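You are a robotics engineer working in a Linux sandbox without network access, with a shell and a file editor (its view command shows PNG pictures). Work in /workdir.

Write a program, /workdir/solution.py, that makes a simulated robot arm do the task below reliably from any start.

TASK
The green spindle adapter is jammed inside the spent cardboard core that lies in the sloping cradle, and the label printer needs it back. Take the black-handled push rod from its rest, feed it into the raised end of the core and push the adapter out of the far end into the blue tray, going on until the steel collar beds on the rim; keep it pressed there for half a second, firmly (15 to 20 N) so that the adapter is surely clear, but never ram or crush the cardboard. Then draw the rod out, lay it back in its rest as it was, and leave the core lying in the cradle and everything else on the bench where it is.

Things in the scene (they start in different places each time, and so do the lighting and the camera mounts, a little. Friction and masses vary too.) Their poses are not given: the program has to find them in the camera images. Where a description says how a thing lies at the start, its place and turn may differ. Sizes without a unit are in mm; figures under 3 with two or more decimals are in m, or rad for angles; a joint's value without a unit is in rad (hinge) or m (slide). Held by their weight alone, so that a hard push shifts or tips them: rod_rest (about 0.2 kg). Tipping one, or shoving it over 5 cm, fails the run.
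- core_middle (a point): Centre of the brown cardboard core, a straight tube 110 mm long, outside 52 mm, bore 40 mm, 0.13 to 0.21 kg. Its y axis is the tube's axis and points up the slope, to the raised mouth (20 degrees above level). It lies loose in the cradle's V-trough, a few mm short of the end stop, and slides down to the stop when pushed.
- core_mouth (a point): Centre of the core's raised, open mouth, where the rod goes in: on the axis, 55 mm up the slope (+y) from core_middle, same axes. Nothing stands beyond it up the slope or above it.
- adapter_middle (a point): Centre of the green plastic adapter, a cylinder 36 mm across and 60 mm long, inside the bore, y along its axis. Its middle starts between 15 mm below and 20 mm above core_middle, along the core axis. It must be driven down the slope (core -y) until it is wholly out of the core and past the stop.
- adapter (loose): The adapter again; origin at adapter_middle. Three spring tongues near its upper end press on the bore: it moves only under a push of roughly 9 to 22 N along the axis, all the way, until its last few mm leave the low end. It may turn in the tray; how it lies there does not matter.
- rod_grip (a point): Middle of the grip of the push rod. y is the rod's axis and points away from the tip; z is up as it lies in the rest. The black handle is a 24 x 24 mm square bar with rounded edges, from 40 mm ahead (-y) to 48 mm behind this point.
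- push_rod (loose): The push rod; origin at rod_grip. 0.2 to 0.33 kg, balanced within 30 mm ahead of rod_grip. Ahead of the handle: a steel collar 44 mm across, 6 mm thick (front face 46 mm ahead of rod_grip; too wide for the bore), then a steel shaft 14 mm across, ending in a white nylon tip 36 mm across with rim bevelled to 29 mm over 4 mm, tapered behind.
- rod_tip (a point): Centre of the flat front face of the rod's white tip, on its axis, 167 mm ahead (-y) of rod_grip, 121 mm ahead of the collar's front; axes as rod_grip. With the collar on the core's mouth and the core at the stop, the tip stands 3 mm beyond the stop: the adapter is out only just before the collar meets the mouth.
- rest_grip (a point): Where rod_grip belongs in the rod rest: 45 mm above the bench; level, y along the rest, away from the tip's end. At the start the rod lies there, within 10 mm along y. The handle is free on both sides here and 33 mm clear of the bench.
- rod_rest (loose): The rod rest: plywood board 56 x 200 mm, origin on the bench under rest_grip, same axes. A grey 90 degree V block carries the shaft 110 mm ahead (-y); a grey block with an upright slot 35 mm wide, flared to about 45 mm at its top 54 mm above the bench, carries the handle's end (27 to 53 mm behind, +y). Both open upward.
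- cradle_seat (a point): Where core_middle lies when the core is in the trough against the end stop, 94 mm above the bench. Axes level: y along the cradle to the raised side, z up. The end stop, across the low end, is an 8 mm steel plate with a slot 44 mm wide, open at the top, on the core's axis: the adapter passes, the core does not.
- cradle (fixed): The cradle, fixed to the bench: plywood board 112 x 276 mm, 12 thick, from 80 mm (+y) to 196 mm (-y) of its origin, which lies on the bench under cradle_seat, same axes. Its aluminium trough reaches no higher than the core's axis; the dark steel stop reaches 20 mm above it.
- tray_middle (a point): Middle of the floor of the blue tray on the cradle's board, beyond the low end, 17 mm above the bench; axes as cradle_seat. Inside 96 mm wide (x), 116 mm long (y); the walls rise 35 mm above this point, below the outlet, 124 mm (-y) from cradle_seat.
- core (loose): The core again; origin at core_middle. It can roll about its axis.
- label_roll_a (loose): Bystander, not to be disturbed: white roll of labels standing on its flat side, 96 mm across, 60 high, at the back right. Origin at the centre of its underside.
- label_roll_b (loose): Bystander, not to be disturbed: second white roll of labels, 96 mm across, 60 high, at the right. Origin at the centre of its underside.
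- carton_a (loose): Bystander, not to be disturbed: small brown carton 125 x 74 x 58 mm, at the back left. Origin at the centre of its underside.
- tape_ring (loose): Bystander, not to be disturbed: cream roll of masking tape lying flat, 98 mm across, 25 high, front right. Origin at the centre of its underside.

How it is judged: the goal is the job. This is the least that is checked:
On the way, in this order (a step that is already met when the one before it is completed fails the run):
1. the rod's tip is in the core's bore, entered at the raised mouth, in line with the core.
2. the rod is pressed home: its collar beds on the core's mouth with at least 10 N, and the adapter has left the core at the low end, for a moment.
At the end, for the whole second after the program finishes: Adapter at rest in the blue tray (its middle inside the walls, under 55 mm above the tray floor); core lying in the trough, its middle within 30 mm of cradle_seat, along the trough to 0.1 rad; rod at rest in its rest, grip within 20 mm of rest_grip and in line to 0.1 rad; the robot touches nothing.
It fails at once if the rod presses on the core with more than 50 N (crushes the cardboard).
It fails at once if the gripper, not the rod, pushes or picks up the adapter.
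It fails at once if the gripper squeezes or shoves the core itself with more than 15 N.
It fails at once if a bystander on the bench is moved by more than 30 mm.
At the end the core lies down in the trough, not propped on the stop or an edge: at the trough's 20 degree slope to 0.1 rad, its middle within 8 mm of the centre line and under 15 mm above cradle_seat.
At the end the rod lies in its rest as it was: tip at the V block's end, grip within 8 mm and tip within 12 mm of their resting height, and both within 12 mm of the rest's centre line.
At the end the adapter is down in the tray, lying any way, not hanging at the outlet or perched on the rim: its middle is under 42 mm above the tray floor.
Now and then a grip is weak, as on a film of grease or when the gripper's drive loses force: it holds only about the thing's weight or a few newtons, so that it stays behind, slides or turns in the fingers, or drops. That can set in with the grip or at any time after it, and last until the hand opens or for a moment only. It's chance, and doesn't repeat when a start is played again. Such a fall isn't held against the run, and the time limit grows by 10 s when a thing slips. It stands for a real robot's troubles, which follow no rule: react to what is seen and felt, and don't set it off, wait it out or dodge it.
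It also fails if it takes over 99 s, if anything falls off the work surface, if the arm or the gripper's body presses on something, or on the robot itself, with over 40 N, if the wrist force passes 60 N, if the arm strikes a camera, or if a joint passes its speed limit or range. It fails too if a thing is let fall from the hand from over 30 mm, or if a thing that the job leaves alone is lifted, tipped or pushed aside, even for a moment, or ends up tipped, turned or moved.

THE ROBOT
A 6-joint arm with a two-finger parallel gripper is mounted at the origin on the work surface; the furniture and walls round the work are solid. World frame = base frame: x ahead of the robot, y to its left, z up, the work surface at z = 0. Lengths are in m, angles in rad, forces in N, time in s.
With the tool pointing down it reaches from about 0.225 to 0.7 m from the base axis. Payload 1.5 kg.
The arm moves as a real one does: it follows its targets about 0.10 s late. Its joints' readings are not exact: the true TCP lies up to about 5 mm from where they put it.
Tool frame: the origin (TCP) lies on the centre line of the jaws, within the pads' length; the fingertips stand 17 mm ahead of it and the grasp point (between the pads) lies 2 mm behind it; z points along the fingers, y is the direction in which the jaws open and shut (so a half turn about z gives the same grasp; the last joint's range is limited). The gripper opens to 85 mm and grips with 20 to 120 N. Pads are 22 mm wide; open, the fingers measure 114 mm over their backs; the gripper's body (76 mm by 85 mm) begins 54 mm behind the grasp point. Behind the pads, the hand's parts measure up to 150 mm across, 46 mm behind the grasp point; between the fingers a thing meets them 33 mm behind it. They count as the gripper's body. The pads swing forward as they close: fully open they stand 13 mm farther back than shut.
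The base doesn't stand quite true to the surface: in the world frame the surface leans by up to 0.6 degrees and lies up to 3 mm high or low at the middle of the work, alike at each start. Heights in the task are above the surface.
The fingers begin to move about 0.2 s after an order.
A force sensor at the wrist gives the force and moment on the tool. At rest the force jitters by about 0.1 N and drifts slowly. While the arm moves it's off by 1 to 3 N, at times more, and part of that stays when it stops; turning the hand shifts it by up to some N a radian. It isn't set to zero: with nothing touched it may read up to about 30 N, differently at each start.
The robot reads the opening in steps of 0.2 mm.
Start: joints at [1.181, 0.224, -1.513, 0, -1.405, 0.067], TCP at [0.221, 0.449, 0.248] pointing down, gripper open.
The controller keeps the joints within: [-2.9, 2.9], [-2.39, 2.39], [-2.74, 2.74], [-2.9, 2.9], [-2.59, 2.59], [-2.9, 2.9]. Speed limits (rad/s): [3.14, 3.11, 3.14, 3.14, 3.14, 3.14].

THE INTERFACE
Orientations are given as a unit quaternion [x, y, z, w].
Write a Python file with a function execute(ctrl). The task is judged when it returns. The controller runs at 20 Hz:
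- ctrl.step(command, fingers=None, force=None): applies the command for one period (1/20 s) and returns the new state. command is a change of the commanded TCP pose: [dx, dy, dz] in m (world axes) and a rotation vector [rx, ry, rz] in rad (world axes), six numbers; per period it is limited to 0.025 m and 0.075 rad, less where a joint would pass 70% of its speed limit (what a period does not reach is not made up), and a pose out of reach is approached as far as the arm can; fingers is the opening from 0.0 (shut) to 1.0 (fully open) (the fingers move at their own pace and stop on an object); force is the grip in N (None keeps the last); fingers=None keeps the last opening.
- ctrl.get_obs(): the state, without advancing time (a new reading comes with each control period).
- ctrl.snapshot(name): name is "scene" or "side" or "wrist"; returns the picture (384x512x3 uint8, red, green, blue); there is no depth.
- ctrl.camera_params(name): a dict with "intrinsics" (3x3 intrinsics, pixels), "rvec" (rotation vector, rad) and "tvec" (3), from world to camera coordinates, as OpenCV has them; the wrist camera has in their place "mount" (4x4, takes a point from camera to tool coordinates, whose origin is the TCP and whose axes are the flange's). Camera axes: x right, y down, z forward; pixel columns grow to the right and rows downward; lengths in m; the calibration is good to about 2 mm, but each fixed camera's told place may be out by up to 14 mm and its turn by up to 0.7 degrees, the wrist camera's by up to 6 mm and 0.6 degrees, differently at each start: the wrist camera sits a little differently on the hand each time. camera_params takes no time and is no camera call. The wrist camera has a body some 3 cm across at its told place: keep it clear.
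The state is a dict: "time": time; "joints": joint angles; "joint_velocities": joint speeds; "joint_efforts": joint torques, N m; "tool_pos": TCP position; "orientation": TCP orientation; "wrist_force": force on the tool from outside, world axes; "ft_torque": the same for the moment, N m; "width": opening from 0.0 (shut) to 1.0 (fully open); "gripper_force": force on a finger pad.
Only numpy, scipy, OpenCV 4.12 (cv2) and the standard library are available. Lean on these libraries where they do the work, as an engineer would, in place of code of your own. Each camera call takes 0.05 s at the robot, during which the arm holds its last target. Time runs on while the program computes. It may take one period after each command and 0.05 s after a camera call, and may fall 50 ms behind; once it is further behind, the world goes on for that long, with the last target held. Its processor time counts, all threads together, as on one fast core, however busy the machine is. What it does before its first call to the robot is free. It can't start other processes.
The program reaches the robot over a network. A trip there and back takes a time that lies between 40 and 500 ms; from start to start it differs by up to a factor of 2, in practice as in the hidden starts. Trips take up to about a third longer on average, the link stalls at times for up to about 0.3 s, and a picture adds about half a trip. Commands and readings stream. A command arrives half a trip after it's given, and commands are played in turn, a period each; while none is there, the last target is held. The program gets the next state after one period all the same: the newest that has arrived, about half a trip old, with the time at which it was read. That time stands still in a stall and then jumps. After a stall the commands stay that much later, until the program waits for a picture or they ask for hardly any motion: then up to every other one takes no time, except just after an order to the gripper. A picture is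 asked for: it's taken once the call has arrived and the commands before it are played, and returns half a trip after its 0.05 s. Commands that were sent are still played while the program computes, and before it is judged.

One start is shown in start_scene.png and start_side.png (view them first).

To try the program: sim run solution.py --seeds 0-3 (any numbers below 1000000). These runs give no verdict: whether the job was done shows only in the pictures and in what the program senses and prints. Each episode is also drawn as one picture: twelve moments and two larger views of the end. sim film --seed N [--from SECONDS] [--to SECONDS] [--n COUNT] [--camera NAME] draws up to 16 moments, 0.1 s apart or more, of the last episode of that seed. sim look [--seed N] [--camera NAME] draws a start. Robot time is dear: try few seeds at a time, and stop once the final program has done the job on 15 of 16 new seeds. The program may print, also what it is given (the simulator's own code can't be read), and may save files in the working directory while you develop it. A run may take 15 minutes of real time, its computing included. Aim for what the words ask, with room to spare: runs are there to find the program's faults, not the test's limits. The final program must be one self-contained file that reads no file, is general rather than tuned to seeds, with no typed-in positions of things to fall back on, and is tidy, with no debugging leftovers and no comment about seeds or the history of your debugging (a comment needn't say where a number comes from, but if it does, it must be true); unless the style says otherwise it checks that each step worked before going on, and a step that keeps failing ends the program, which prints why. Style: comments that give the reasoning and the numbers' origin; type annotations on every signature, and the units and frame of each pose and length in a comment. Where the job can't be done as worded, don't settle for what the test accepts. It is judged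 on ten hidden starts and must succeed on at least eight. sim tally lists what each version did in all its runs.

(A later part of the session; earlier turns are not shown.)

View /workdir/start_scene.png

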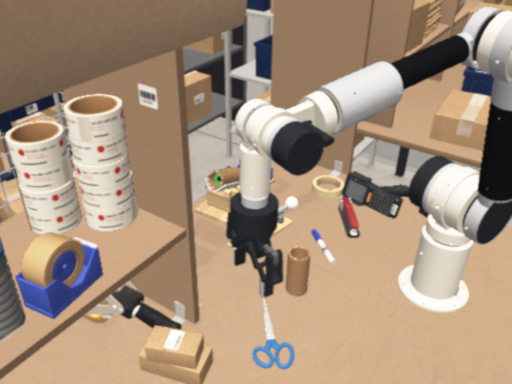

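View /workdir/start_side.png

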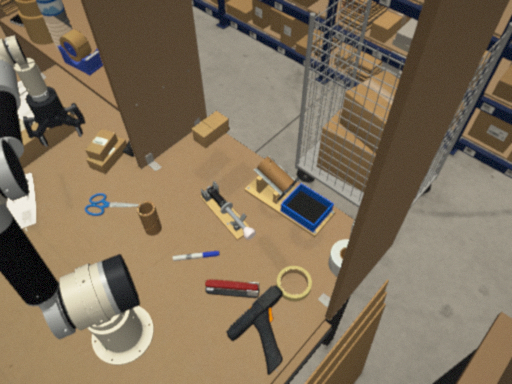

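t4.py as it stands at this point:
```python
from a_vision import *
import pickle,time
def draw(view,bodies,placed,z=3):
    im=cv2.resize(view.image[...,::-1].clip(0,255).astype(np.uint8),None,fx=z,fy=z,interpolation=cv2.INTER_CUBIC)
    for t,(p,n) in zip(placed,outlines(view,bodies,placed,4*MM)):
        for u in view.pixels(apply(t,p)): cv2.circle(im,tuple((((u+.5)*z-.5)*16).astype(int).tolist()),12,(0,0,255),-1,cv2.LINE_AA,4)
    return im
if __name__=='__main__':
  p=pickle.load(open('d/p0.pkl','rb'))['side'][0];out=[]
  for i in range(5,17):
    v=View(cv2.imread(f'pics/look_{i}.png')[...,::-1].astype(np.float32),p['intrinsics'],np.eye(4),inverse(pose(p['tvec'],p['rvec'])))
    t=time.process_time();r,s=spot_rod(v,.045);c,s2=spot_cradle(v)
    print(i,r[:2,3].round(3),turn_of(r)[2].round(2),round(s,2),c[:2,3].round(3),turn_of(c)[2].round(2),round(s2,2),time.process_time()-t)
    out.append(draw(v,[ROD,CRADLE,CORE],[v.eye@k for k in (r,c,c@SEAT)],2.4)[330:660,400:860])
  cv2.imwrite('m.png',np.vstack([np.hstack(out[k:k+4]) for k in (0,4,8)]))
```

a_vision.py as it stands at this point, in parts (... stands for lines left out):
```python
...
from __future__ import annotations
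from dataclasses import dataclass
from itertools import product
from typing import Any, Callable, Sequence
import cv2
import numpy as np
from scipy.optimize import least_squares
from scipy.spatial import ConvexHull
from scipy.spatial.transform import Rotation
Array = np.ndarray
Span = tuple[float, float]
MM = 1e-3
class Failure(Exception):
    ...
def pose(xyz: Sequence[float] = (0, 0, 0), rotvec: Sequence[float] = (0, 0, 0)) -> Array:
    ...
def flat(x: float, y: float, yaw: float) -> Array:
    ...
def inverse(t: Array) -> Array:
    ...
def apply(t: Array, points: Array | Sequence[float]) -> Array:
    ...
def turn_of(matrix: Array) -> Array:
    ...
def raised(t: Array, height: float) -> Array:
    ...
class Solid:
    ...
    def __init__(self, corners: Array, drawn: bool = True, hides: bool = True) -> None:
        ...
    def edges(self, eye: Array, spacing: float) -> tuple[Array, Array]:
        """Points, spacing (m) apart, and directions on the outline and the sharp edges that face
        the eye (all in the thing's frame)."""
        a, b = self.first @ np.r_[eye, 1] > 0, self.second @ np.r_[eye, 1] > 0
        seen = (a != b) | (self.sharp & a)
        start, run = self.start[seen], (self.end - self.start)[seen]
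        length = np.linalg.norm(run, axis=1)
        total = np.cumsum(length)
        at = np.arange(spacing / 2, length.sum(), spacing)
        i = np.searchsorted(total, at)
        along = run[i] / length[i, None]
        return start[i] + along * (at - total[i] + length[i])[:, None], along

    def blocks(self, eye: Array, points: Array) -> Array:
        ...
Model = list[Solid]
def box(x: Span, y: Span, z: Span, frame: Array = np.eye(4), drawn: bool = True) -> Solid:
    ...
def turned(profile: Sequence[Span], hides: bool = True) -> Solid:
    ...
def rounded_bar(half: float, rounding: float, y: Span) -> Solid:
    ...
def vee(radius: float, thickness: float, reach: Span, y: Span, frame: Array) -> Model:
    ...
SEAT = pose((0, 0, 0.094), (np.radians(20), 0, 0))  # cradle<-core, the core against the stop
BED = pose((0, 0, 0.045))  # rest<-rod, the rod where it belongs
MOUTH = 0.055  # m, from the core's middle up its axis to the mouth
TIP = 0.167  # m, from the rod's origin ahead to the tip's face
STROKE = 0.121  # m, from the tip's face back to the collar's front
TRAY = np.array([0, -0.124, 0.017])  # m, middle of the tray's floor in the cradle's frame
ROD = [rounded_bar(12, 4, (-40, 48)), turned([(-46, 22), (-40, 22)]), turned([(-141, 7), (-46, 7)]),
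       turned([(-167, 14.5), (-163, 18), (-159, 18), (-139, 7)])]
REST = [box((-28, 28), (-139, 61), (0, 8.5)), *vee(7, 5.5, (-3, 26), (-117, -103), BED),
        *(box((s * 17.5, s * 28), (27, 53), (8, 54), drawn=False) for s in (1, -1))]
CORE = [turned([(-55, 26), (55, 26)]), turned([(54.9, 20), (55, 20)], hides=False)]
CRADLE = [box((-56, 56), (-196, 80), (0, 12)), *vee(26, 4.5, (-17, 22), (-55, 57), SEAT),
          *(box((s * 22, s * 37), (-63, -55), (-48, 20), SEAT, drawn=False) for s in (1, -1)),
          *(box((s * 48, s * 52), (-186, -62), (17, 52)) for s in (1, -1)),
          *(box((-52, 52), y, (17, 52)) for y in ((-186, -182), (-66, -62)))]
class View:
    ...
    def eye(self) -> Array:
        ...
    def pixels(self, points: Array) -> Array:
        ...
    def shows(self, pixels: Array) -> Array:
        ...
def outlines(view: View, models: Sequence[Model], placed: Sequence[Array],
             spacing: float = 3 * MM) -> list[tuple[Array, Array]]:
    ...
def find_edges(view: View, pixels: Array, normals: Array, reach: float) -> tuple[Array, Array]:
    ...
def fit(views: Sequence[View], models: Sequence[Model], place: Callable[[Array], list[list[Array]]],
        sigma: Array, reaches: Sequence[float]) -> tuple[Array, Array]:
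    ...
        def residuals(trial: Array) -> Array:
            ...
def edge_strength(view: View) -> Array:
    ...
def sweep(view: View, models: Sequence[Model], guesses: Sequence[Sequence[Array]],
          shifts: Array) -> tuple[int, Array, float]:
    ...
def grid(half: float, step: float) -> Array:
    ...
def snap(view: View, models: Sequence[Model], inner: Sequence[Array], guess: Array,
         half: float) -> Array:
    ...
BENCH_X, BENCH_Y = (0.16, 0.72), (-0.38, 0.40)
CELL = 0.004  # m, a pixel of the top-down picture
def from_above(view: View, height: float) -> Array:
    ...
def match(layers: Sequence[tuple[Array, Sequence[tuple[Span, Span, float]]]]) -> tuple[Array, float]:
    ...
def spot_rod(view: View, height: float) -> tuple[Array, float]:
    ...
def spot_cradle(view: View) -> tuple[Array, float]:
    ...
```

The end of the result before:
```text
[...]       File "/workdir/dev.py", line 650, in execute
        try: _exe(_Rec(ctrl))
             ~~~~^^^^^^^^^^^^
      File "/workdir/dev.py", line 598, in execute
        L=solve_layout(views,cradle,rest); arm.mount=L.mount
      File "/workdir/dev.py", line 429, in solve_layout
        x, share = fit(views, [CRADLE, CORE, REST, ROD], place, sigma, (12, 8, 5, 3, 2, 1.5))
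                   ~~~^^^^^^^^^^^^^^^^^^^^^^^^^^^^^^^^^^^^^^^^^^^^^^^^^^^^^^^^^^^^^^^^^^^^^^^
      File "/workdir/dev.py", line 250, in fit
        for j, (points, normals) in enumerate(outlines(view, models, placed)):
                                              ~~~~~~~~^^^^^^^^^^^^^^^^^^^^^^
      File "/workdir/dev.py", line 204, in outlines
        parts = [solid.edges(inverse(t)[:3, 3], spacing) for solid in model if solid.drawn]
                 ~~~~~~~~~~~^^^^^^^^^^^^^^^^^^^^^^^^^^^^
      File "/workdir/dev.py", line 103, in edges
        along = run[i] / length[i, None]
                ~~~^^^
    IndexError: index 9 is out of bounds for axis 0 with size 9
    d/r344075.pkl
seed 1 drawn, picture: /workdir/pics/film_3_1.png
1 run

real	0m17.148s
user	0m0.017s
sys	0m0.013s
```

```bash
cd /workdir; sed -i 's|at = np.arange(spacing / 2, length.sum(), spacing)|at = (np.arange(int(length.sum() / spacing)) + 0.5) * spacing|' a_vision.py; cat a_vision.py b_survey.py c_arm.py d_exp.py z_dev.py > dev.py; time sim run dev.py --seeds 1
```

```text
seed 1: ran (51.83 s, 1.62 s of it while the program computed)
  peaks (forces smoothed over 0.04 s; joint_speed as a share of its limit): {'wrist_N': 22.99, 'joint_speed': 0.28}
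  printed:
    d/r344075.pkl
    survey: outlines matched: core [0.91 1.  ], rod [0.78 0.82]
    9.85 [0.0778, 0.1222666666666667, 0.12773333333333337, 0.12780000000000047, 0.13333333333333333]
    open 12.45 [ 0.7054  0.1738 -0.8085] [ 0.0181 -0.     -0.0037] 0.91 tip [ 0.0831  0.2023 -3.8265] [  1.306  -12.8703  -5.8413] [ 0.0565 -0.0302  0.0594] 0.051053747072599534 0.0
    prior [ 0.09   -0.2234 -0.0854] [ 0.0016 -0.0007 -0.0003]
    closed 13.72 [-0.0577 -0.0804 -0.3428] [ 0.0229 -0.      0.0025] 0.89 tip [ 0.3627 -0.036  -4.171 ] [ -5.0866 -13.914   16.0115] [-0.1498  1.1495  0.0152] 0.02230503512880562 97.57736921310425
    lifted 15.07 [-0.0143 -0.1416 -0.3164] [ 0.0212 -0.      0.0008] 0.9 tip [ 0.1161 -0.104  -3.8582] [  1.3543 -12.3531  -8.732 ] [ 0.0645 -0.0288  0.0516] 0.02230503512880562 97.96296715736389
    pre 17.43 [ 0.0695  0.5096 -2.4459] [ 0.013   0.     -0.0024] 0.94 tip [-0.334   0.5242 -4.6201] [  0.8803 -12.5717  -8.878 ] [-0.3889 -0.0322  0.0824] 0.02230503512880562 97.99587965011597
    bed 39.65 [-0.8115 -1.0551  2.3952] [ 0.0118  0.     -0.0007] 0.15 tip [-0.9329 -1.0434  0.4177] [ 1.2405 -0.0454 -1.3078] [1.8087 0.0164 0.0105] 0.02230503512880562 103.76493215560913
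    out 44.17 [ 0.0927  0.4989 -2.4509] [ 0.0248 -0.     -0.0014] 0.93 tip [-0.1347  0.5503 -6.5858] [  1.3816 -12.805   -8.701 ] [-0.3985 -0.0283  0.082 ] 0.02230503512880562 103.29283475875854
    above 46.33 [-0.0156 -0.1167 -0.3468] [ 0.0334 -0.      0.0034] 0.92 tip [ 0.5536 -0.0227 -5.9201] [  0.3721 -12.5049  -8.8328] [ 0.1019 -0.0183  0.0511] 0.02230503512880562 103.26760053634644
    down 48.26 [ 0.1516  0.0955 -0.9716] [ 0.0339 -0.      0.0023] 0.88 tip [ 0.5357  0.1919 -6.634 ] [ -0.0019 -13.1191  -4.0496] [0.1944 0.1989 0.1256] 0.02230503512880562 103.62586498260498
    released 49.54 [-0.3897  1.6694 -6.2231] [-0.087  0.     0.003] 0.59 tip [0.1165 2.302  8.2905] [  1.3054 -12.481   -5.7087] [ 0.0672 -0.0267  0.0698] 0.051053747072599534 0.0
seed 1 drawn, picture: /workdir/pics/film_4_1.png
1 run

real	1m5.558s
user	0m0.030s
sys	0m0.004s
```

View /workdir/pics/film_4_1.png

```bash
cd /workdir; cat > show.py <<'E'
import sys,pickle
from t4 import *
np.set_printoptions(precision=2,suppress=True,linewidth=170)
def load(f): return pickle.load(open(f,'rb'))
def V(t): return View(t[0].astype(np.float32),*t[1:])
def tile(ims,n):
    ims=ims+[ims[0]*0]*(-len(ims)%n); cv2.imwrite('m.png',np.vstack([np.hstack(ims[k:k+n]) for k in range(0,len(ims),n)]))
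if __name__=='__main__':
    L=load(sys.argv[1]);ims=[]
    for tag,k in L:
        if tag=='hand': ims.append(draw(V(k['views'][0]),[ROD[1:]],k['placed'][0],2)[:700,300:720])
        if tag=='layout': print((k['x'][:21]*1e3),(k['x'][21:]*1e3).reshape(-1,6),k['share'],sep='\n')
        if tag=='rows':
            r=k['rows'];print(np.array2string(r[::5],threshold=1e9))
    tile(ims,5)
E
python3 show.py d/r344075.pkl
```

View /workdir/m.png

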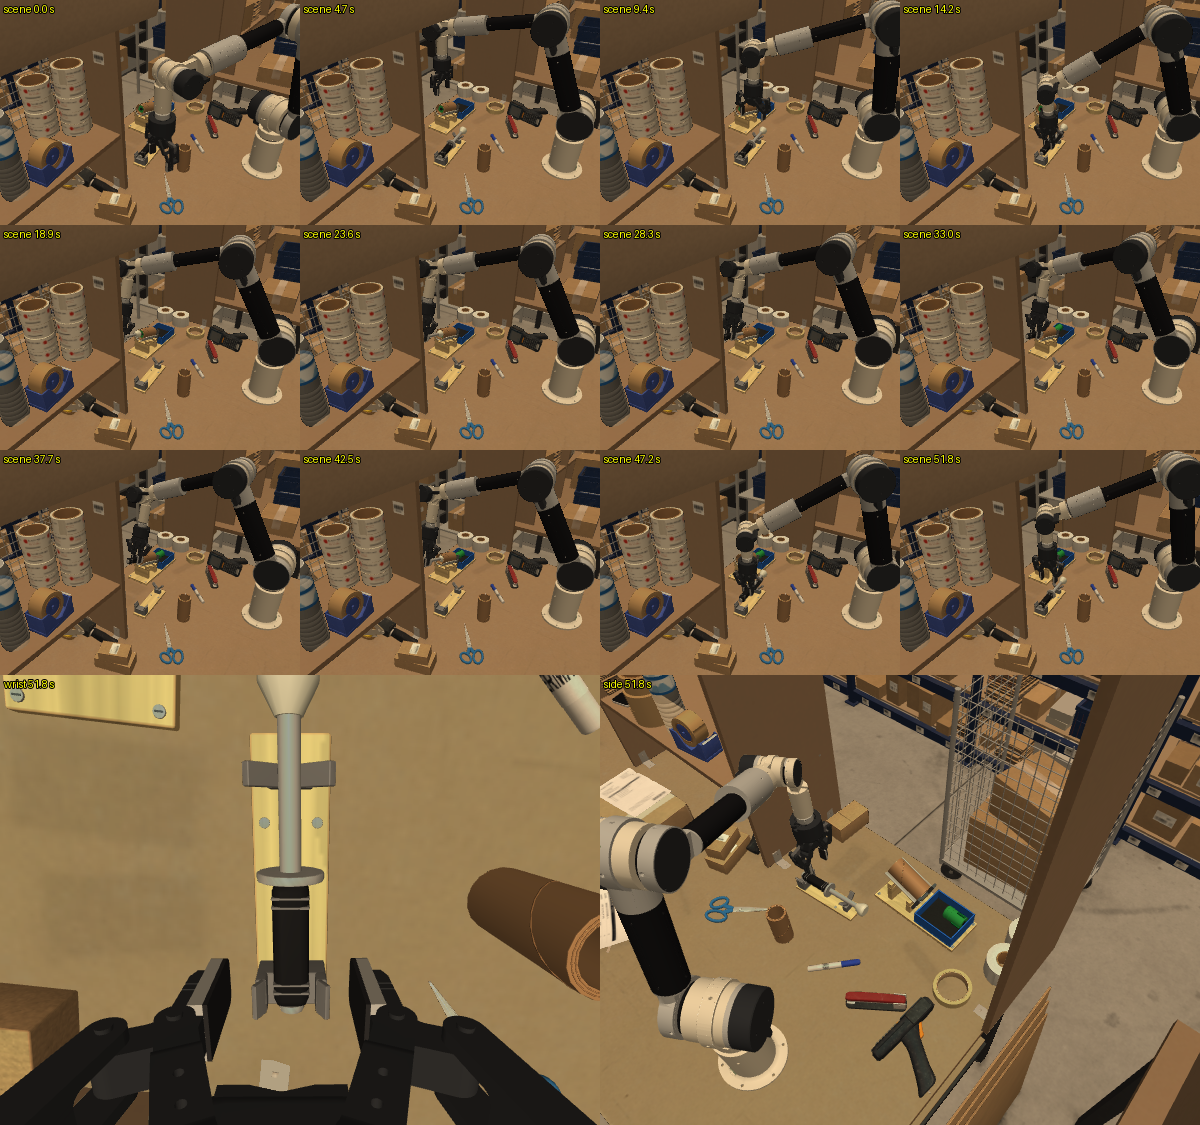

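```text
[  3.1   -1.34  -4.48  -1.27   5.83   0.99  -2.44 -14.08  12.24   0.79  -6.72  16.95  -0.38   0.79  -4.57   1.74   0.04  -4.61   0.24   1.74   2.58]
[[-0.2  -0.6   0.16 -0.49 -0.84  0.14]
 [ 0.27  0.64 -0.22  0.5   0.98  0.76]
 [ 0.14 -0.31  0.18 -0.37  0.24 -0.45]
 [-0.17  0.32 -0.17  0.22 -0.41 -0.45]]
[[0.86 0.89 0.73 0.78]
 [0.9  0.91 0.96 0.  ]
 [0.85 1.   0.97 0.75]
 [0.81 0.72 0.84 0.82]]
[[  19.14   -9.75    0.1    10.09    0.76   -0.02   -0.35    0.2 ]
 [  19.39   -8.5     0.11   10.06    0.64    0.16   -0.5     0.01]
 [  19.62   -7.25    0.02    9.6     0.41   -0.44   -0.3     0.17]
 [  19.9    -6.      0.11    7.53    0.67   -0.5    -0.27   -0.24]
 [  20.15   -4.75    0.14    6.16    0.72   -0.69   -0.09   -0.03]
 [  20.4    -3.5     0.06    5.07    0.56   -0.57   -0.24   -0.33]
 [  20.63   -2.25    0.08    3.85    0.6    -0.22   -0.36    0.12]
 [  20.89   -1.      0.13    2.55    0.69   -0.62   -0.68    0.15]
 [  21.14    0.25    0.11    1.2     0.69   -0.31   -0.34   -0.07]
 [  21.39    1.5     0.08    0.12    0.57   -0.4    -0.09    0.13]
 [  21.62    2.75    0.11   -1.07    0.64   -0.28   -0.2     0.02]
 [  21.89    4.     -0.     -2.11    0.42   -0.57    1.1    -0.47]
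 [  22.14    5.25   -0.07   -3.17    0.33   -0.49    2.57   -1.67]
 [  22.39    6.5    -0.2    -5.02    0.33   -0.34    0.77   -1.36]
 [  22.64    7.75    0.04   -6.18    0.36   -1.      0.67   -0.89]
 [  22.9     9.      0.08   -7.34    0.77   -0.16    1.13   -1.25]
 [  23.14   10.25    0.22   -8.68    0.66   -0.68    1.21   -1.45]
 [  23.4    11.5     0.08  -10.1     0.51   -0.49    0.75   -1.21]
 [  23.64   12.75    0.04  -10.52    0.71   -1.03    4.48   -2.08]
 [  23.9    14.      0.12  -10.75    0.32   -0.98    7.53   -1.99]
 [  24.15   15.75    0.19  -11.57    0.22   -1.13    7.76   -2.18]
 [  24.4    19.5     0.21  -13.65    0.25   -1.16    7.72   -2.71]
 [  24.65   23.25    0.2   -17.35    0.2    -0.96    8.3    -3.  ]
 [  24.88   27.      0.2   -20.85    0.2    -0.88    7.57   -2.23]
 [  25.13   30.75    0.2   -24.61    0.2    -0.41    8.36   -2.45]
 [  25.4    34.5     0.21  -28.61    0.18   -1.04    7.97   -2.32]
 [  25.64   38.25    0.23  -32.24    0.16   -0.68    7.51   -2.58]
 [  25.88   42.      0.24  -35.84    0.16   -0.59    8.11   -3.11]
 [  26.14   45.75    0.23  -39.69    0.12   -0.83    6.92   -2.94]
 [  26.39   49.5     0.23  -43.44    0.1    -0.94    7.53   -3.18]
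 [  26.63   53.25    0.27  -47.05    0.11   -0.78    7.73   -2.81]
 [  26.8    57.      0.23  -49.54    0.07   -1.18    7.49   -2.3 ]
 [  27.15   60.75    0.27  -53.83    0.15   -0.68    7.38   -2.96]
 [  27.4    64.5     0.22  -57.52    0.08   -0.59    8.37   -3.44]
 [  27.65   68.25    0.23  -61.18    0.06   -0.57    7.62   -3.6 ]
 [  27.88   72.      0.25  -64.59    0.14   -0.45    8.2    -3.47]
 [  28.14   75.75    0.28  -68.35    0.24   -0.      8.43   -3.65]
 [  28.35   79.5     0.27  -71.33    0.33    0.14    7.95   -4.19]
 [  28.65   83.25    0.27  -75.63    0.44   -0.9     7.83   -4.16]
 [  28.9    87.      0.29  -79.17    0.6    -0.48    8.57   -5.06]
 [  29.15   90.75    0.35  -82.87    0.88   -0.21    8.74   -5.3 ]
 [  29.4    94.5     0.45  -86.61    1.25   -1.02    8.84   -5.28]
 [  29.65   98.25    0.56  -90.33    1.65   -0.5     8.05   -4.62]
 [  29.89  100.9     0.67  -93.63    1.91   -0.27    8.07   -4.48]
 [  30.14  101.9     0.77  -96.79    2.32   -1.13    8.13   -4.89]
 [  30.4   102.9     0.81  -97.8     2.47   -0.71    8.64   -5.21]
 [  30.64  103.9     0.83  -98.67    2.59   -0.72    8.68   -4.67]
 [  30.9   104.9     0.81  -99.69    2.71   -0.6     8.45   -4.76]
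 [  31.13  105.9     0.85 -100.62    2.87   -0.41    8.15   -5.25]
 [  31.4   106.9     0.83 -101.69    3.01   -0.76    7.86   -4.79]
 [  31.65  107.9     1.01 -102.7     3.17   -1.35    8.     -4.53]
 [  31.89  108.9     0.99 -103.67    3.28   -0.99    7.92   -4.85]
 [  32.14  109.9     1.03 -104.68    3.48   -0.73    7.31   -4.88]
 [  32.4   110.9     1.05 -105.74    3.63   -0.84    7.56   -4.68]
 [  32.63  111.9     1.34 -108.65    3.94   -0.55    0.03   -0.63]
 [  32.9   112.9     0.66 -111.23    1.59   -0.3     0.59    0.09]
 [  33.15  113.9     0.05 -112.4     0.71   -0.78    0.29    0.18]
 [  33.39  114.9     0.16 -113.32    0.71   -0.48   -0.04   -0.03]
 [  33.65  115.9     0.37 -114.26    0.87   -0.66    0.4     0.23]
 [  33.9   116.9    -0.13 -115.42    0.53   -0.48    0.21    0.08]
 [  34.14  117.4     0.06 -116.32    0.71   -0.16   -0.02    0.07]
 [  34.38  117.78    0.13 -116.97    0.79   -0.46   -0.2     0.31]
 [  34.64  118.15    0.02 -117.49    0.51   -0.32    0.31    0.44]
 [  34.9   118.53    0.11 -117.88    0.66   -0.19    0.05    0.23]
 [  35.15  118.9     0.18 -118.22    0.75   -0.15    0.15    0.39]
 [  35.4   119.28    0.08 -118.7     0.36   -0.49    0.37    0.13]
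 [  35.64  119.65    0.17 -118.88    0.39   -0.51    1.32    0.29]
 [  35.89  120.03    0.31 -119.01    0.47   -0.48    3.46    0.74]
 [  36.13  120.4     0.39 -119.16    0.53    0.2     6.1     1.22]
 [  36.39  120.78    0.52 -119.26    0.6     0.34    7.59    1.66]
 [  36.65  121.15    0.59 -119.3     0.63    0.28    9.29    1.69]
 [  36.89  121.53    0.71 -119.31    0.63   -0.09    9.86    2.06]
 [  37.15  121.9     0.72 -119.35    0.57    0.27   10.77    2.26]
 [  37.39  122.28    0.74 -119.36    0.51   -0.1    11.83    2.3 ]
 [  37.65  122.65    0.81 -119.4     0.45   -0.1    12.41    2.59]
 [  37.88  123.03    0.87 -119.39    0.44   -0.2    13.25    2.84]
 [  38.13  123.25    0.89 -119.44    0.39   -0.49   14.19    2.7 ]
 [  38.39  123.25    0.92 -119.43    0.36   -0.63   14.62    3.17]
 [  38.65  123.25    0.96 -119.44    0.41   -0.65   14.66    2.97]
 [  38.89  123.25    0.95 -119.44    0.41   -0.49   14.52    2.95]
 [  39.96  119.25    0.94 -119.44    0.38   -0.58   14.51    2.93]
 [  40.21  109.25    0.35 -119.24    0.28    0.11    8.4     1.37]
 [  40.48   99.25   -2.04 -112.3    -1.79    0.46   -1.06    1.22]
 [  40.72   89.25   -1.03  -99.81   -1.75   -0.2    -0.26   -0.7 ]
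 [  40.98   79.25   -0.13  -88.24    0.15    0.53    0.73    1.29]
 [  41.23   69.25   -0.08  -78.04    0.42   -0.15   -0.59   -0.07]
 [  41.46   59.25   -0.01  -68.69    0.52   -0.99    0.11    1.55]
 [  41.72   49.25    0.02  -59.97    0.53   -1.21   -0.12   -0.49]
 [  41.98   39.25    0.07  -50.35    0.64   -0.38    0.03   -0.15]
 [  42.22   29.25    0.09  -40.54    0.81   -1.36   -0.24   -0.38]
 [  42.48   19.25    0.27  -30.03    1.36    0.09   -1.06   -1.06]
 [  42.73    9.25    0.61  -19.67    2.13   -0.59   -0.02    0.02]
 [  42.97   -0.75    0.71   -9.9     2.39   -0.13   -0.9    -1.  ]
 [  43.22  -10.75    0.34   -0.51    1.08   -0.92    0.52   -0.01]
 [  43.47  -20.75    0.21    9.38    0.8    -0.62    0.39   -0.28]]
```

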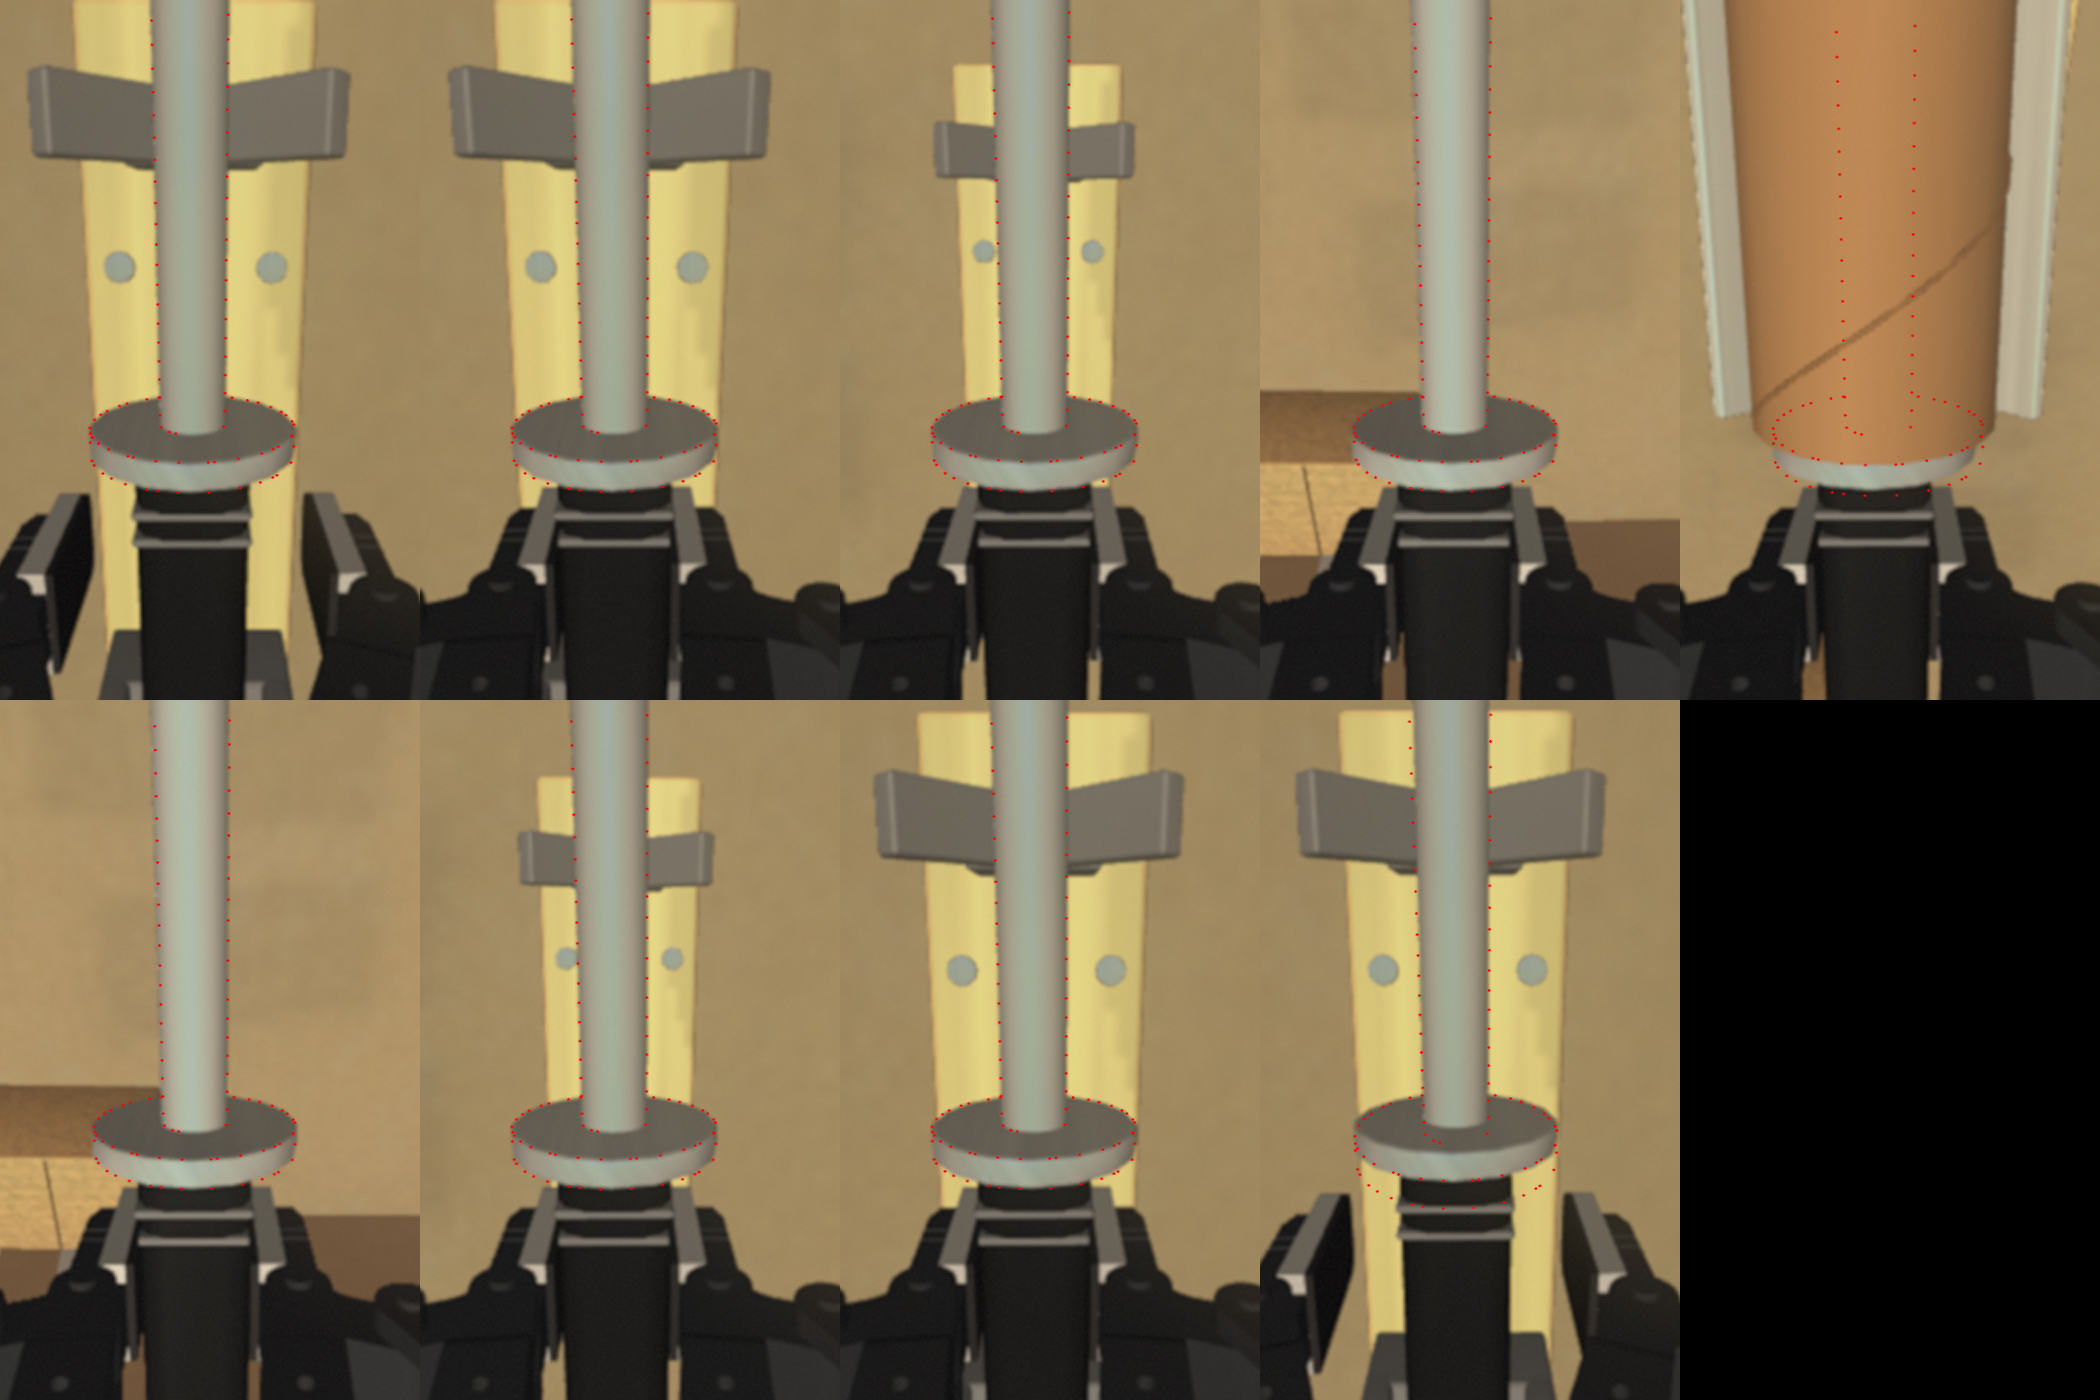

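```bash
cd /workdir; cat > tr.py <<'E'
from show import *
L=load(sys.argv[1]);a,b,n=float(sys.argv[2]),float(sys.argv[3]),int(sys.argv[4])
S=[k for t,k in L if t=='step'];P=None;k0=0
o0=[k for t,k in L if t=='snap'][0]['o'];p=o0['tool_pos'].copy();r=Rotation.from_quat(o0['orientation']);ref=None
for i,k in enumerate(S):
    p=p+k['c'][:3];r=Rotation.from_rotvec(k['c'][3:])*r;o=k['o']
    if a<=o['time']<=b and i%n==0:
        if ref is None: ref=o
        Rt=(r*Rotation.from_matrix(hand_down(0,0,0,-np.pi/2)[:3,:3]).inv()).inv()
        print('%.2f'%o['time'],'dp',Rt.apply(o['tool_pos']-p)*1e3,'dr',Rt.apply((Rotation.from_quat(o['orientation'])*r.inv()).as_rotvec())*1e3,'F',Rt.apply(o['wrist_force']-ref['wrist_force']),'T',Rt.apply(o['ft_torque']-ref['ft_torque']),'%.1f %.0f'%(o['width']*85,o['gripper_force']))
E
python3 tr.py d/r344075.pkl 12.4 14.6 2; python3 tr.py d/r344075.pkl 19.2 39 10
```

```text
Traceback (most recent call last):
  File "/workdir/tr.py", line 9, in <module>
    Rt=(r*Rotation.from_matrix(hand_down(0,0,0,-np.pi/2)[:3,:3]).inv()).inv()
                               ^^^^^^^^^
NameError: name 'hand_down' is not defined
Traceback (most recent call last):
  File "/workdir/tr.py", line 9, in <module>
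    Rt=(r*Rotation.from_matrix(hand_down(0,0,0,-np.pi/2)[:3,:3]).inv()).inv()
                               ^^^^^^^^^
NameError: name 'hand_down' is not defined
```

```bash
cd /workdir; sed -i 's|^from show import \*|from show import *\nhand_down=lambda x,y,z,yaw:pose((x, y, z), (0, 0, yaw)) @ pose(rotvec=(np.pi, 0, 0))|' tr.py; python3 tr.py d/r344075.pkl 12.4 14.6 2; python3 tr.py d/r344075.pkl 19.2 39 10
```

```text
12.54 dp [-0.11  0.21  0.09] dr [-1.65  0.88  0.28] F [0. 0. 0.] T [0. 0. 0.] 51.1 0
12.64 dp [-0.1   0.19  0.09] dr [-1.74  0.86  0.35] F [-0.08 -0.04  0.13] T [0.   0.   0.01] 51.1 0
12.74 dp [-0.09  0.2   0.1 ] dr [-1.67  0.85  0.23] F [ 0.01 -0.12  0.26] T [0.   0.01 0.01] 51.1 0
12.85 dp [-0.1   0.18  0.1 ] dr [-1.7   0.84  0.26] F [0.25 0.16 0.18] T [ 0.   -0.01  0.01] 39.2 0
12.94 dp [-0.09  0.23  0.14] dr [-1.62  0.82  0.27] F [ 0.14 -0.07  0.06] T [ 0. -0.  0.] 25.3 0
13.04 dp [0.04 0.24 0.32] dr [-1.73  0.45  0.49] F [-6.65 -0.81 22.11] T [-0.07  1.2  -0.03] 22.3 98
13.13 dp [0.05 0.23 0.34] dr [-1.74  0.46  0.46] F [-6.68 -1.09 22.3 ] T [-0.08  1.19 -0.04] 22.3 98
13.24 dp [0.08 0.24 0.37] dr [-1.7   0.34  0.55] F [-6.64 -1.11 22.19] T [-0.07  1.19 -0.04] 22.3 98
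13.32 dp [0.04 0.24 0.33] dr [-1.72  0.46  0.51] F [-6.48 -0.9  21.98] T [-0.08  1.19 -0.03] 22.3 98
13.43 dp [0.01 0.21 0.28] dr [-1.79  0.56  0.48] F [-6.58 -0.77 22.13] T [-0.08  1.19 -0.03] 22.3 98
13.76 dp [ 0.05  0.22 -0.45] dr [-1.75  0.47  0.44] F [-6.77 -0.89 22.21] T [-0.07  1.19 -0.05] 22.3 98
13.88 dp [ 0.17  0.32 -6.58] dr [-1.71  0.37  0.5 ] F [-6.61 -0.97 22.06] T [-0.08  1.19 -0.03] 22.3 98
13.98 dp [  0.34   0.45 -17.56] dr [-1.45 -0.01  0.39] F [-1.39  0.08 -0.38] T [-0.01  0.25 -0.07] 22.3 98
14.08 dp [ -0.62   0.03 -28.28] dr [-2.58  2.24  0.34] F [ 1.24  0.18 -3.4 ] T [ 0.04 -0.04  0.01] 22.3 98
14.18 dp [ -3.09  -1.11 -33.55] dr [-5.41  8.1   0.22] F [ 0.63  0.18 -1.69] T [0.02 0.05 0.02] 22.3 98
14.28 dp [ -1.39  -0.38 -28.1 ] dr [-3.43  3.53  0.05] F [-0.76  0.16 -1.79] T [ 0.04 -0.02 -0.01] 22.3 98
14.38 dp [ -0.55  -0.07 -20.93] dr [-2.29  0.8  -0.17] F [-0.71  0.23 -1.57] T [ 0.04 -0.01 -0.  ] 22.3 98
14.47 dp [-0.46 -0.15 -9.73] dr [-2.21  0.28 -0.39] F [-0.92  1.96 -2.94] T [ 0.02 -0.   -0.01] 22.3 98
14.57 dp [ 0.14  0.08 -1.68] dr [-1.53 -1.29 -0.51] F [-0.3   1.4  -2.31] T [ 0.02 -0.    0.01] 22.3 98
19.20 dp [0.18 0.59 0.58] dr [-1.36  0.13 -0.39] F [0. 0. 0.] T [0. 0. 0.] 22.3 98
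19.69 dp [-0.1   2.04  0.33] dr [-1.29  0.35  0.95] F [-0.45 -0.11  0.43] T [-0.    0.01 -0.01] 22.3 98
20.19 dp [0.13 1.5  0.48] dr [-1.33  0.05  0.  ] F [-0.34  0.23 -0.28] T [-0.01  0.   -0.01] 22.3 98
20.68 dp [0.11 1.58 0.48] dr [-1.21  0.08 -0.03] F [-0.08  0.04  0.34] T [-0.    0.01 -0.01] 22.3 98
21.18 dp [0.14 1.53 0.51] dr [-1.57 -0.01  0.15] F [ 0.18  0.05 -0.45] T [ 0.    0.01 -0.01] 22.3 98
21.69 dp [0.09 1.59 0.5 ] dr [-1.14  0.08  0.05] F [-0.07  0.92  0.12] T [ 0.06  0.01 -0.01] 22.3 98
22.19 dp [-0.06  1.93  0.33] dr [-0.45  0.47 -0.07] F [-0.37  1.25 -1.84] T [ 0.34  0.07 -0.05] 22.3 98
22.70 dp [0.12 1.59 0.51] dr [-0.77 -0.05 -0.26] F [-0.66  0.86 -1.3 ] T [ 0.33  0.08 -0.06] 22.3 98
23.20 dp [0.22 1.53 0.46] dr [-1.13 -0.31 -0.04] F [-0.09  1.61 -1.52] T [ 0.31  0.06 -0.05] 22.3 98
23.70 dp [0.06 2.45 0.62] dr [-0.29 -0.47  0.64] F [-0.73  5.86 -2.37] T [ 1.24  0.19 -0.16] 22.3 98
24.18 dp [0.04 4.76 0.55] dr [ 1.84 -0.73  1.1 ] F [-0.98  8.16 -1.92] T [ 1.72  0.16 -0.15] 22.3 98
24.68 dp [0.05 6.17 0.59] dr [ 1.83 -0.72  1.15] F [-0.54  8.42 -2.48] T [ 1.75  0.17 -0.14] 22.3 98
25.19 dp [0.05 6.02 0.52] dr [ 1.82 -0.68  1.13] F [-0.12  8.   -2.26] T [ 1.77  0.14 -0.12] 22.3 98
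25.70 dp [0.07 5.9  0.52] dr [ 1.8  -0.7   1.25] F [ 0.12  7.86 -2.93] T [ 1.8   0.12 -0.09] 22.3 98
26.19 dp [0.05 6.05 0.49] dr [ 1.82 -0.59  1.26] F [-0.74  8.   -3.14] T [ 1.82  0.11 -0.09] 22.3 98
26.70 dp [0.07 5.96 0.48] dr [ 1.88 -0.64  1.33] F [-0.92  8.03 -2.9 ] T [ 1.84  0.1  -0.09] 22.3 98
27.19 dp [0.04 7.08 0.47] dr [ 1.69 -0.51  1.47] F [-0.53  8.21 -3.39] T [ 1.88  0.1  -0.09] 22.3 98
27.70 dp [0.07 7.09 0.53] dr [ 2.13 -0.69  1.37] F [-0.22  8.21 -3.18] T [ 1.94  0.07 -0.07] 22.3 98
28.19 dp [0.09 7.49 0.73] dr [ 2.51 -1.04  1.51] F [-0.22  8.69 -4.16] T [ 2.03  0.07 -0.07] 22.3 98
28.70 dp [0.06 7.64 1.03] dr [ 2.91 -1.47  1.65] F [-0.47  8.2  -5.12] T [ 2.17  0.07 -0.06] 22.3 98
29.20 dp [0.13 7.85 1.56] dr [ 3.01 -2.24  1.9 ] F [-0.41  8.9  -5.14] T [ 2.19  0.1  -0.09] 22.3 98
29.69 dp [0.28 8.05 2.27] dr [ 2.59 -3.32  2.42] F [-0.26  8.67 -5.19] T [ 2.16  0.13 -0.09] 22.3 98
30.19 dp [0.34 5.05 2.85] dr [ 3.07 -4.23  2.58] F [-1.11  8.55 -5.07] T [ 2.19  0.12 -0.06] 22.3 98
30.69 dp [0.39 5.17 3.16] dr [ 3.03 -4.56  2.85] F [-0.64  9.03 -5.03] T [ 2.17  0.11 -0.07] 22.3 98
31.19 dp [0.35 5.2  3.38] dr [ 2.92 -4.63  3.15] F [-0.16  8.43 -5.26] T [ 2.12  0.07 -0.03] 22.3 98
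31.70 dp [0.52 5.19 3.66] dr [ 2.84 -5.47  3.1 ] F [-1.32  8.33 -4.63] T [ 2.12  0.15 -0.08] 22.3 98
32.20 dp [0.53 5.18 3.97] dr [ 2.77 -5.73  3.3 ] F [-0.86  7.65 -4.75] T [ 2.    0.1  -0.07] 22.3 98
32.70 dp [1.   2.44 3.27] dr [ 0.65 -5.45  0.27] F [-0.53  0.67 -0.57] T [ 0.16  0.03 -0.03] 22.3 102
33.17 dp [0.08 1.61 0.55] dr [-1.2  -0.17 -0.07] F [-0.41  0.44  0.05] T [ 0.01  0.01 -0.03] 22.3 103
33.68 dp [0.2  1.66 0.62] dr [-1.21 -0.13  0.13] F [-0.22  0.73  0.23] T [ 0.01 -0.01 -0.01] 22.3 103
34.19 dp [0.07 0.93 0.56] dr [-1.38  0.25  0.16] F [-0.2   0.28 -0.25] T [ 0.01 -0.   -0.02] 22.3 103
34.70 dp [0.07 0.63 0.36] dr [-1.44 -0.15 -0.08] F [-0.22  0.46  0.32] T [ 0.01  0.01 -0.02] 22.3 103
35.18 dp [0.18 0.75 0.56] dr [-1.42 -0.53  0.05] F [-0.25  0.36  0.23] T [-0.01  0.01 -0.02] 22.3 103
35.69 dp [0.18 0.82 0.22] dr [-1.44  0.05  0.3 ] F [-0.33  1.97  0.14] T [ 0.24 -0.   -0.01] 22.3 103
36.18 dp [0.3  1.3  0.41] dr [-1.18 -0.31  0.88] F [0.36 6.99 1.53] T [ 0.96 -0.13  0.01] 22.3 103
36.69 dp [0.35 1.9  0.48] dr [-1.09 -0.46  1.94] F [0.48 9.49 2.06] T [ 1.42 -0.12 -0.02] 22.3 103
37.19 dp [0.43 2.59 0.61] dr [-0.03 -0.78  2.04] F [ 0.27 11.22  2.29] T [ 1.64 -0.08 -0.04] 22.3 104
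37.69 dp [0.48 3.32 0.68] dr [ 0.98 -1.01  2.37] F [ 0.17 12.71  2.6 ] T [ 1.91 -0.02 -0.06] 22.3 104
38.20 dp [0.55 3.8  0.79] dr [ 2.05 -1.28  2.6 ] F [-0.21 14.71  2.88] T [ 2.19  0.07 -0.08] 22.3 104
38.69 dp [0.56 3.82 0.79] dr [ 2.21 -1.3   2.7 ] F [-0.29 14.75  2.84] T [ 2.21  0.08 -0.08] 22.3 104
```

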